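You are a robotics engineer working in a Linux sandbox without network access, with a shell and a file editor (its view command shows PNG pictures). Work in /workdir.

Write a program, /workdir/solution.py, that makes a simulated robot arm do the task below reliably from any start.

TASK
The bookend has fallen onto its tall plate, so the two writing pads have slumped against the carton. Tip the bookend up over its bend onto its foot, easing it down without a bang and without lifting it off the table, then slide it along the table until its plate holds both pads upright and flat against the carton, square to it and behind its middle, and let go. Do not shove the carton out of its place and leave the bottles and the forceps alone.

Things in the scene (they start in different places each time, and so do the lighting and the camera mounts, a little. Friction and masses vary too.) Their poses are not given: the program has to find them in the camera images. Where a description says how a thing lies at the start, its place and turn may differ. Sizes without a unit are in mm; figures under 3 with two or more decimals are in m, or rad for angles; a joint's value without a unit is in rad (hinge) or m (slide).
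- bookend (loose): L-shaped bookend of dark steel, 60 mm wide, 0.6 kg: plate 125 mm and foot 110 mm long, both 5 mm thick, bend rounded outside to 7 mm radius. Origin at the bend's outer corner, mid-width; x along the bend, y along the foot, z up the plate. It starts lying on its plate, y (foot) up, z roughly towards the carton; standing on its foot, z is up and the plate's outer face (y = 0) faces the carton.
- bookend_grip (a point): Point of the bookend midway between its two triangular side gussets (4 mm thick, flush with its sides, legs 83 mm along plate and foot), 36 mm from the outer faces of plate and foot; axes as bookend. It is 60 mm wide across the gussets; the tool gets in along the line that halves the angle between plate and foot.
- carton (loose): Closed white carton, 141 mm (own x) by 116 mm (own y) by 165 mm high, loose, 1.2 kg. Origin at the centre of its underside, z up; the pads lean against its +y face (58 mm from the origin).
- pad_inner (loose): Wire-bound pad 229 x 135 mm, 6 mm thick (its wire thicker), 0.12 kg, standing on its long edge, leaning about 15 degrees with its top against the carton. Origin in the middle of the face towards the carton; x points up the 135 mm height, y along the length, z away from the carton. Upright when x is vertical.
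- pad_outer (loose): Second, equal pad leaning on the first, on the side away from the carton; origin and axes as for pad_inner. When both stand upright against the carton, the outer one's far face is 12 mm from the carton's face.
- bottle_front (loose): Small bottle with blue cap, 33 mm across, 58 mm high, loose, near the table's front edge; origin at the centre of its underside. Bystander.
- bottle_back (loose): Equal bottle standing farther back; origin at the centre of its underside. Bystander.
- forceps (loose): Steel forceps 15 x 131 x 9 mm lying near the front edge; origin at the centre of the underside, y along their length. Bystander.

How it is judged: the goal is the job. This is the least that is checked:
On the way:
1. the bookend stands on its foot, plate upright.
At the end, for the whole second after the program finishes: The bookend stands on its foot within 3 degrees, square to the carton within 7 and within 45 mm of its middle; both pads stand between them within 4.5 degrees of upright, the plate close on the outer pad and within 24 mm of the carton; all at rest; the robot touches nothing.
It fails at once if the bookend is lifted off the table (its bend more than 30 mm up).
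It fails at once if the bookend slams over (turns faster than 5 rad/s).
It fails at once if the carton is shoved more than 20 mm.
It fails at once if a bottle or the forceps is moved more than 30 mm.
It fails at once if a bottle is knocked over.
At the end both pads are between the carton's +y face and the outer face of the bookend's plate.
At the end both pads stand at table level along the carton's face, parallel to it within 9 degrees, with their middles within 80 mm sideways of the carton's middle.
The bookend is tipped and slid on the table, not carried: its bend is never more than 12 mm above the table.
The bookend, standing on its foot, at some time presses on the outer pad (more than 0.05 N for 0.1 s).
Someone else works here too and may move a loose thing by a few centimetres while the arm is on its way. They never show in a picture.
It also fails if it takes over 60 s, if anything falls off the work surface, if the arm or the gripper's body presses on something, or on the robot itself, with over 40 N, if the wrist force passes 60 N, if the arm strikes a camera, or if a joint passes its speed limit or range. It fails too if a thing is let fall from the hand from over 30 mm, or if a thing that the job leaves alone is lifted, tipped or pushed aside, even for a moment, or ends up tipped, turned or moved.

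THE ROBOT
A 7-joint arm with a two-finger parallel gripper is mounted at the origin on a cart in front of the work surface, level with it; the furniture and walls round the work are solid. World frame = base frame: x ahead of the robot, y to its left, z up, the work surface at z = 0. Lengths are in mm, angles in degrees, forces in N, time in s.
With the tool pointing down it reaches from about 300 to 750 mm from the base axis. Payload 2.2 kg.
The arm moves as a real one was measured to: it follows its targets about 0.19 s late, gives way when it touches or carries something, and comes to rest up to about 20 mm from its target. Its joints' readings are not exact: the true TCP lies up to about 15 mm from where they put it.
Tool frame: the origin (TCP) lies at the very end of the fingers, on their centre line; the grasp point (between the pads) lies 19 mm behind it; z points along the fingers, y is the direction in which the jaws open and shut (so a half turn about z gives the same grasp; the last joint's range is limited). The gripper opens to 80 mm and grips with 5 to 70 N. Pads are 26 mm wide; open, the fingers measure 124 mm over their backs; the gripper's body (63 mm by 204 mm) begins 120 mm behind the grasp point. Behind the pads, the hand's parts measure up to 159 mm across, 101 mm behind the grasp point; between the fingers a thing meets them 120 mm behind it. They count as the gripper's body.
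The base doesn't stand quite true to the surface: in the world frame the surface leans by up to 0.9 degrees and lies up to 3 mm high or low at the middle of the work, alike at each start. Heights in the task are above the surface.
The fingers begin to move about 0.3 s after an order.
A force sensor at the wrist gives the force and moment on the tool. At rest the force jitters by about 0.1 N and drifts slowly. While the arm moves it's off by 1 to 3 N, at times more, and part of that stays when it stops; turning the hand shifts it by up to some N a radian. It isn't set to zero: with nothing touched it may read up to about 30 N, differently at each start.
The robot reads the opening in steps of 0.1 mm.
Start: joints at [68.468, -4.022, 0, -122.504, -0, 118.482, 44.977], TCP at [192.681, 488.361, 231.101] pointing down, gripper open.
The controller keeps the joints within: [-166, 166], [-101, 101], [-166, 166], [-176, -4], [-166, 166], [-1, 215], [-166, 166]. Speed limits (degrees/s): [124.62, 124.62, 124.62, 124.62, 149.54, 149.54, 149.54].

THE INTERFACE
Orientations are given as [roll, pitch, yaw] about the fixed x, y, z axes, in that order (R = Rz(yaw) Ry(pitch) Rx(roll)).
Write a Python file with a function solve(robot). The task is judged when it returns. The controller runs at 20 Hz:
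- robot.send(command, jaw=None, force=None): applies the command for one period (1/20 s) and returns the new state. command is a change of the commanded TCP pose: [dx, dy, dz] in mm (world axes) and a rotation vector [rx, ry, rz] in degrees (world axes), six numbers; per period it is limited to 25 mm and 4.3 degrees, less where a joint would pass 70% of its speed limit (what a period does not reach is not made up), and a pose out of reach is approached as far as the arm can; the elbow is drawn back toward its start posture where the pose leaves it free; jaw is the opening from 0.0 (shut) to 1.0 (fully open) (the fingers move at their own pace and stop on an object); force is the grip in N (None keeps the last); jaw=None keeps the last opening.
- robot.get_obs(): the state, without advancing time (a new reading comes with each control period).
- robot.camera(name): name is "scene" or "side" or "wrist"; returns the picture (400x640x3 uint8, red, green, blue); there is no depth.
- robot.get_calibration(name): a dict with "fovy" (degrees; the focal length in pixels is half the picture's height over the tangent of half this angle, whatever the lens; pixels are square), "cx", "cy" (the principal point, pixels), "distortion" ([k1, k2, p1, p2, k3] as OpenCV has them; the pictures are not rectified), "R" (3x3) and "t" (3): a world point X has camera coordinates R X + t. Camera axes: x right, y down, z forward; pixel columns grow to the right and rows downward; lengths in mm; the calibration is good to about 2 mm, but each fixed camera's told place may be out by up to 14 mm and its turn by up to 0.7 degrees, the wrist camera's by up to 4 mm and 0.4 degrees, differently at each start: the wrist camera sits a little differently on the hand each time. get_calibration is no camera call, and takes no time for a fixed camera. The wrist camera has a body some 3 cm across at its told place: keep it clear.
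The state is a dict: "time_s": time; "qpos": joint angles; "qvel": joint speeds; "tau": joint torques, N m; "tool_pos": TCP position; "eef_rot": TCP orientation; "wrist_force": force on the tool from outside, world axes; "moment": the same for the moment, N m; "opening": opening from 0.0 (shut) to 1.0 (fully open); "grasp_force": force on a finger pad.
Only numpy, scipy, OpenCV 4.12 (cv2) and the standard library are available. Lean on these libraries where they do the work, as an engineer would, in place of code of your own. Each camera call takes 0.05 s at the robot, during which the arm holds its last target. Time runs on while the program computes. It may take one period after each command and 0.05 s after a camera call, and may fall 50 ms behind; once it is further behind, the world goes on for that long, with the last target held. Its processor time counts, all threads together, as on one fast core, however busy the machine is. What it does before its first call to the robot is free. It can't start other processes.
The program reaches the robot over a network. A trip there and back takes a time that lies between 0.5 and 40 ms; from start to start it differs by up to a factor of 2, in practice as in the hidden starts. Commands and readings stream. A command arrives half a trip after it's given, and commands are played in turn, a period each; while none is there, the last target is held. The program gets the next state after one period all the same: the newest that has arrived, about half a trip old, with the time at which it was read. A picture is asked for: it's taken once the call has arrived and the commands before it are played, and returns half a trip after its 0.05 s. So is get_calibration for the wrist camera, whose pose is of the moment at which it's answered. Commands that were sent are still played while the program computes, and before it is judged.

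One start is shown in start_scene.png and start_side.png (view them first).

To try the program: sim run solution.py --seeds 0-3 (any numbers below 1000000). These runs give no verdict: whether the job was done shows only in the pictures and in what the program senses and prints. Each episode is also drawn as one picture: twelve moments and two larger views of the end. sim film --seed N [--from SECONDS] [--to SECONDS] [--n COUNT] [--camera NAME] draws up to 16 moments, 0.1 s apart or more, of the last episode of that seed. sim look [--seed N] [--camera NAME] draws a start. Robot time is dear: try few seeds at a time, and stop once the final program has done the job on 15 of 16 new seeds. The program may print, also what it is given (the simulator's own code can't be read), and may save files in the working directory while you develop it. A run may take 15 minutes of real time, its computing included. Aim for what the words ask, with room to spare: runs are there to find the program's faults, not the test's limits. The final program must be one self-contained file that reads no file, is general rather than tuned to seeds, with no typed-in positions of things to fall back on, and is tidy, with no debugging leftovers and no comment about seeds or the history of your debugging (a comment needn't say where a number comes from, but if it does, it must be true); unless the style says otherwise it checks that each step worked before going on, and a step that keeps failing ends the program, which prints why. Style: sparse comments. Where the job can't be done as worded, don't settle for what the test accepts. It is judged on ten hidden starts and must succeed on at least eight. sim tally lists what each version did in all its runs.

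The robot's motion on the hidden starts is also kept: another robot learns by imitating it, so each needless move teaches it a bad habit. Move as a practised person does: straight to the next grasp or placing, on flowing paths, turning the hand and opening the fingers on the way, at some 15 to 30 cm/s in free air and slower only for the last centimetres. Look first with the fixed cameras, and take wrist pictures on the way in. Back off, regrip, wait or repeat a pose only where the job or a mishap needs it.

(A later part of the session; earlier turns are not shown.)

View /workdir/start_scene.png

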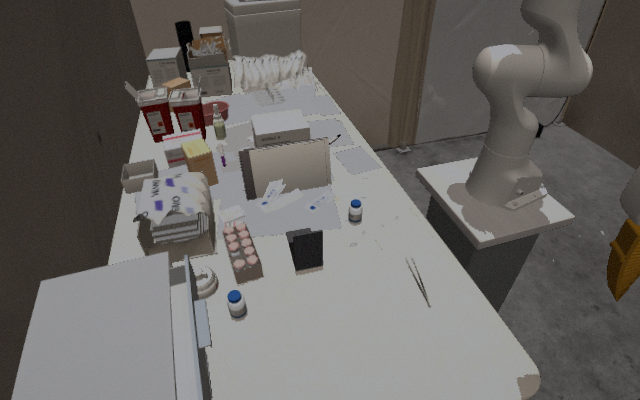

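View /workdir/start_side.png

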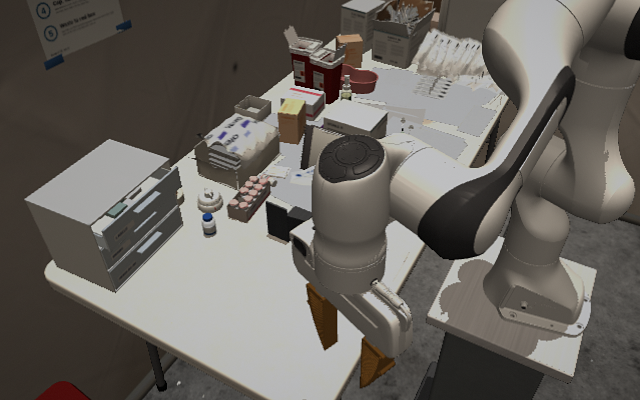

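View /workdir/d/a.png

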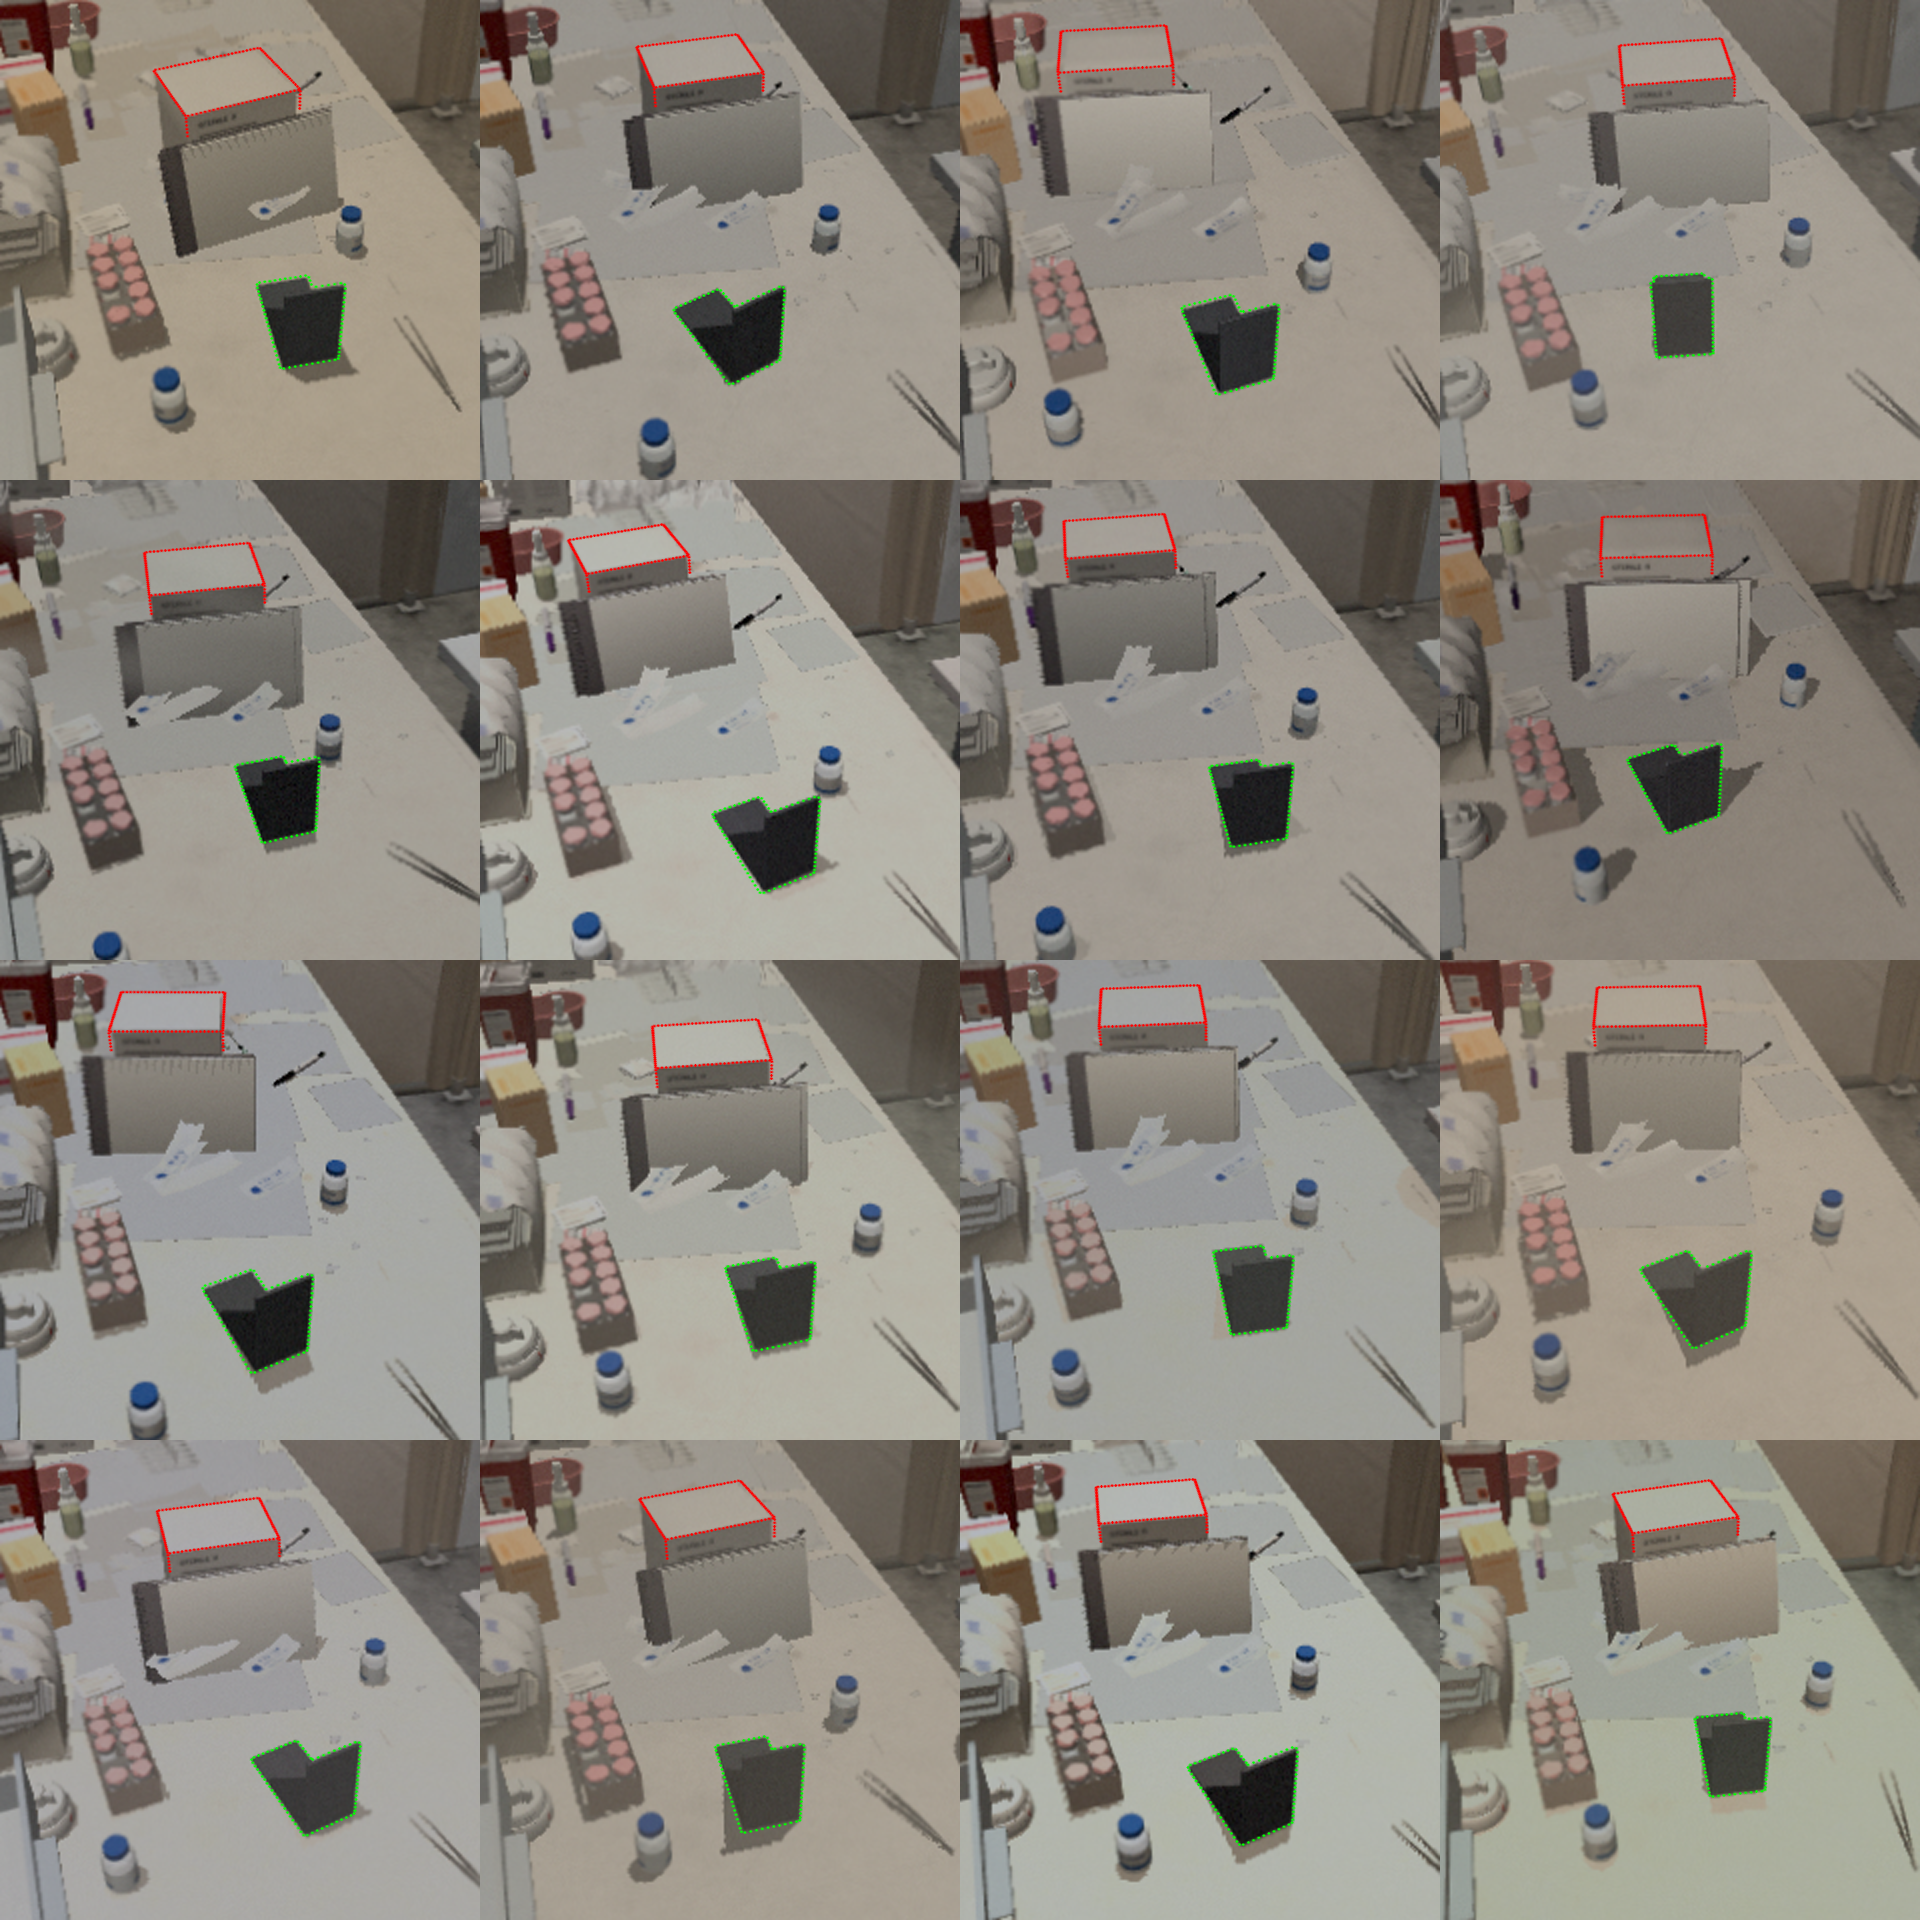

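```bash
cd /workdir; cat p_vision.py p_motion.py p_dev.py > dev.py; sim run dev.py --seeds 0-2
```

```text
seed 0: ran (15.48 s, 0.37 s of it while the program computed)
  peaks (forces smoothed over 0.04 s; joint_speed as a share of its limit): {'wrist_N': 10.37, 'joint_speed': 0.64}
  printed:
    key 45383
       carton [ 440.5 -231.   -10.6] 0.81 pads [ 439.6 -230.3  -11.3] 0.76
    bookend [537.1 120.7 -13.6] lean 41.38591531018512 [array([362. ,  11.9]), array([646.6, 161.7])]
       sight [555.3 116.5 -12.    2.   -0.6  -1.3] 0.88
       sight [551.6 116.1 -12.1  -1.5  -0.9  -0.8] 0.85
       sight [550.8 115.6 -12.   -1.8  -0.6  -1.1] 0.87
       scene bookend [537.3 120.7 -13.7] 0.8888888888888888
       carton [ 439.2 -230.5  -11.1] 0.48 pads [ 440.2 -231.3  -10.7] 0.57
       sight [557.4 110.2 -12.9   2.5  -0.7  -0.2] 0.67
       held [555.8 109.2 -13.5   2.4]
       goal [ 466.2 -166.8  -11.1   -1.8] offset [13.5 -5. ]
       bulge 0.0 22.707126163448635 22.707126163448635
       contact at 5.0 2.3662650847514413 0.04153789294827805
       released [ 466.8 -161.8  -11.1    5.7]
       sight [ 468.1 -165.2  -10.5    3.4    0.1   -0. ] 0.62
       final [-3.8 14.6] 0.3 0.5558510638297872
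    felt True gap 14.603310832871358
seed 1: ran (15.69 s, 0.34 s of it while the program computed)
  peaks (forces smoothed over 0.04 s; joint_speed as a share of its limit): {'wrist_N': 6.57, 'joint_speed': 0.59}
  printed:
    key 50476
       carton [ 537.2 -119.1    9.7] 0.56 pads [ 534.3 -123.     9.6] 0.96
    bookend [523.7 191.5  -2.8] lean 34.795658441866756 [array([425.2,  31.9]), array([669.6, 212.4])]
       sight [517.8 178.8  -1.    3.1  -0.6  -1.2] 0.75
       sight [513.  177.6  -0.5   0.6  -0.7  -0.5] 0.79
       sight [512.  178.1  -0.2   0.9  -0.7  -0.4] 0.85
       scene bookend [523.1 190.8  -1.3] 0.759375
       carton [ 537.1 -119.     9.6] 0.58 pads [ 534.8 -122.9    9.9] 0.9
       sight [516.5 173.1  -0.5   9.4  -1.7  -0.4] 0.67
       held [519.8 173.   -0.9   9.7]
       goal [514.3 -62.7   9.6   0.9] offset [-11.1 -12.7]
       bulge 0.0 10.07147095706064 10.07147095706064
       contact at -7.7 2.080488398897871 0.661350153440572
       released [515.7 -70.3   9.7   8.5]
       sight [514.  -74.1   9.9   7.   -0.   -0.2] 0.8
       final [-7.7 15.6] -0.9 0.5171200750469043
    felt True gap 15.555186378757696
seed 2: ran (16.5 s, 0.25 s of it while the program computed)
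  peaks (forces smoothed over 0.04 s; joint_speed as a share of its limit): {'wrist_N': 6.17, 'joint_speed': 0.68}; upsets: ['bookend was moved 19 mm at 2.1 s']
  printed:
    key 47139
       carton [ 567.9 -248.    -7.6] 0.42 pads [ 554.6 -247.6   -9.5] 0.96
    bookend [519.2 195.2   3.2] lean 43.0 [array([400.2,  76. ]), array([698.1, 203. ])]
       sight [541.1 158.3   5.9  -7.6  -2.2  -1.1] 0.86
       sight [538.4 157.6   6.8  -2.8  -1.9  -0.4] 0.73
       scene bookend [534.  185.4   5.7] 0.7333333333333333
       carton [ 568.1 -248.    -7.4] 0.42 pads [ 554.5 -247.6   -9.6] 0.94
       sight [543.4 154.9   7.7   8.3  -0.7  -0.8] 0.72
       held [543.2 152.9   7.1  10. ]
       goal [ 581.6 -206.3   -7.4   -2.8] offset [  4.5 -27.8]
       bulge 0.0 67.41021277081688 67.41021277081688
       released [ 579.8 -221.    -7.4   12.3]
       sight [ 580.3 -227.2   -7.5    7.7   -0.4   -0.4] 0.77
       final [-4.2 17.1] 0.9 0.39097744360902253
    felt False gap None
    Stopped: the carton was neither felt nor seen behind the pads
seed 0 drawn, picture: /workdir/pics/film_22_0.png
seed 1 drawn, picture: /workdir/pics/film_22_1.png
seed 2 drawn, picture: /workdir/pics/film_22_2.png
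3 run
```

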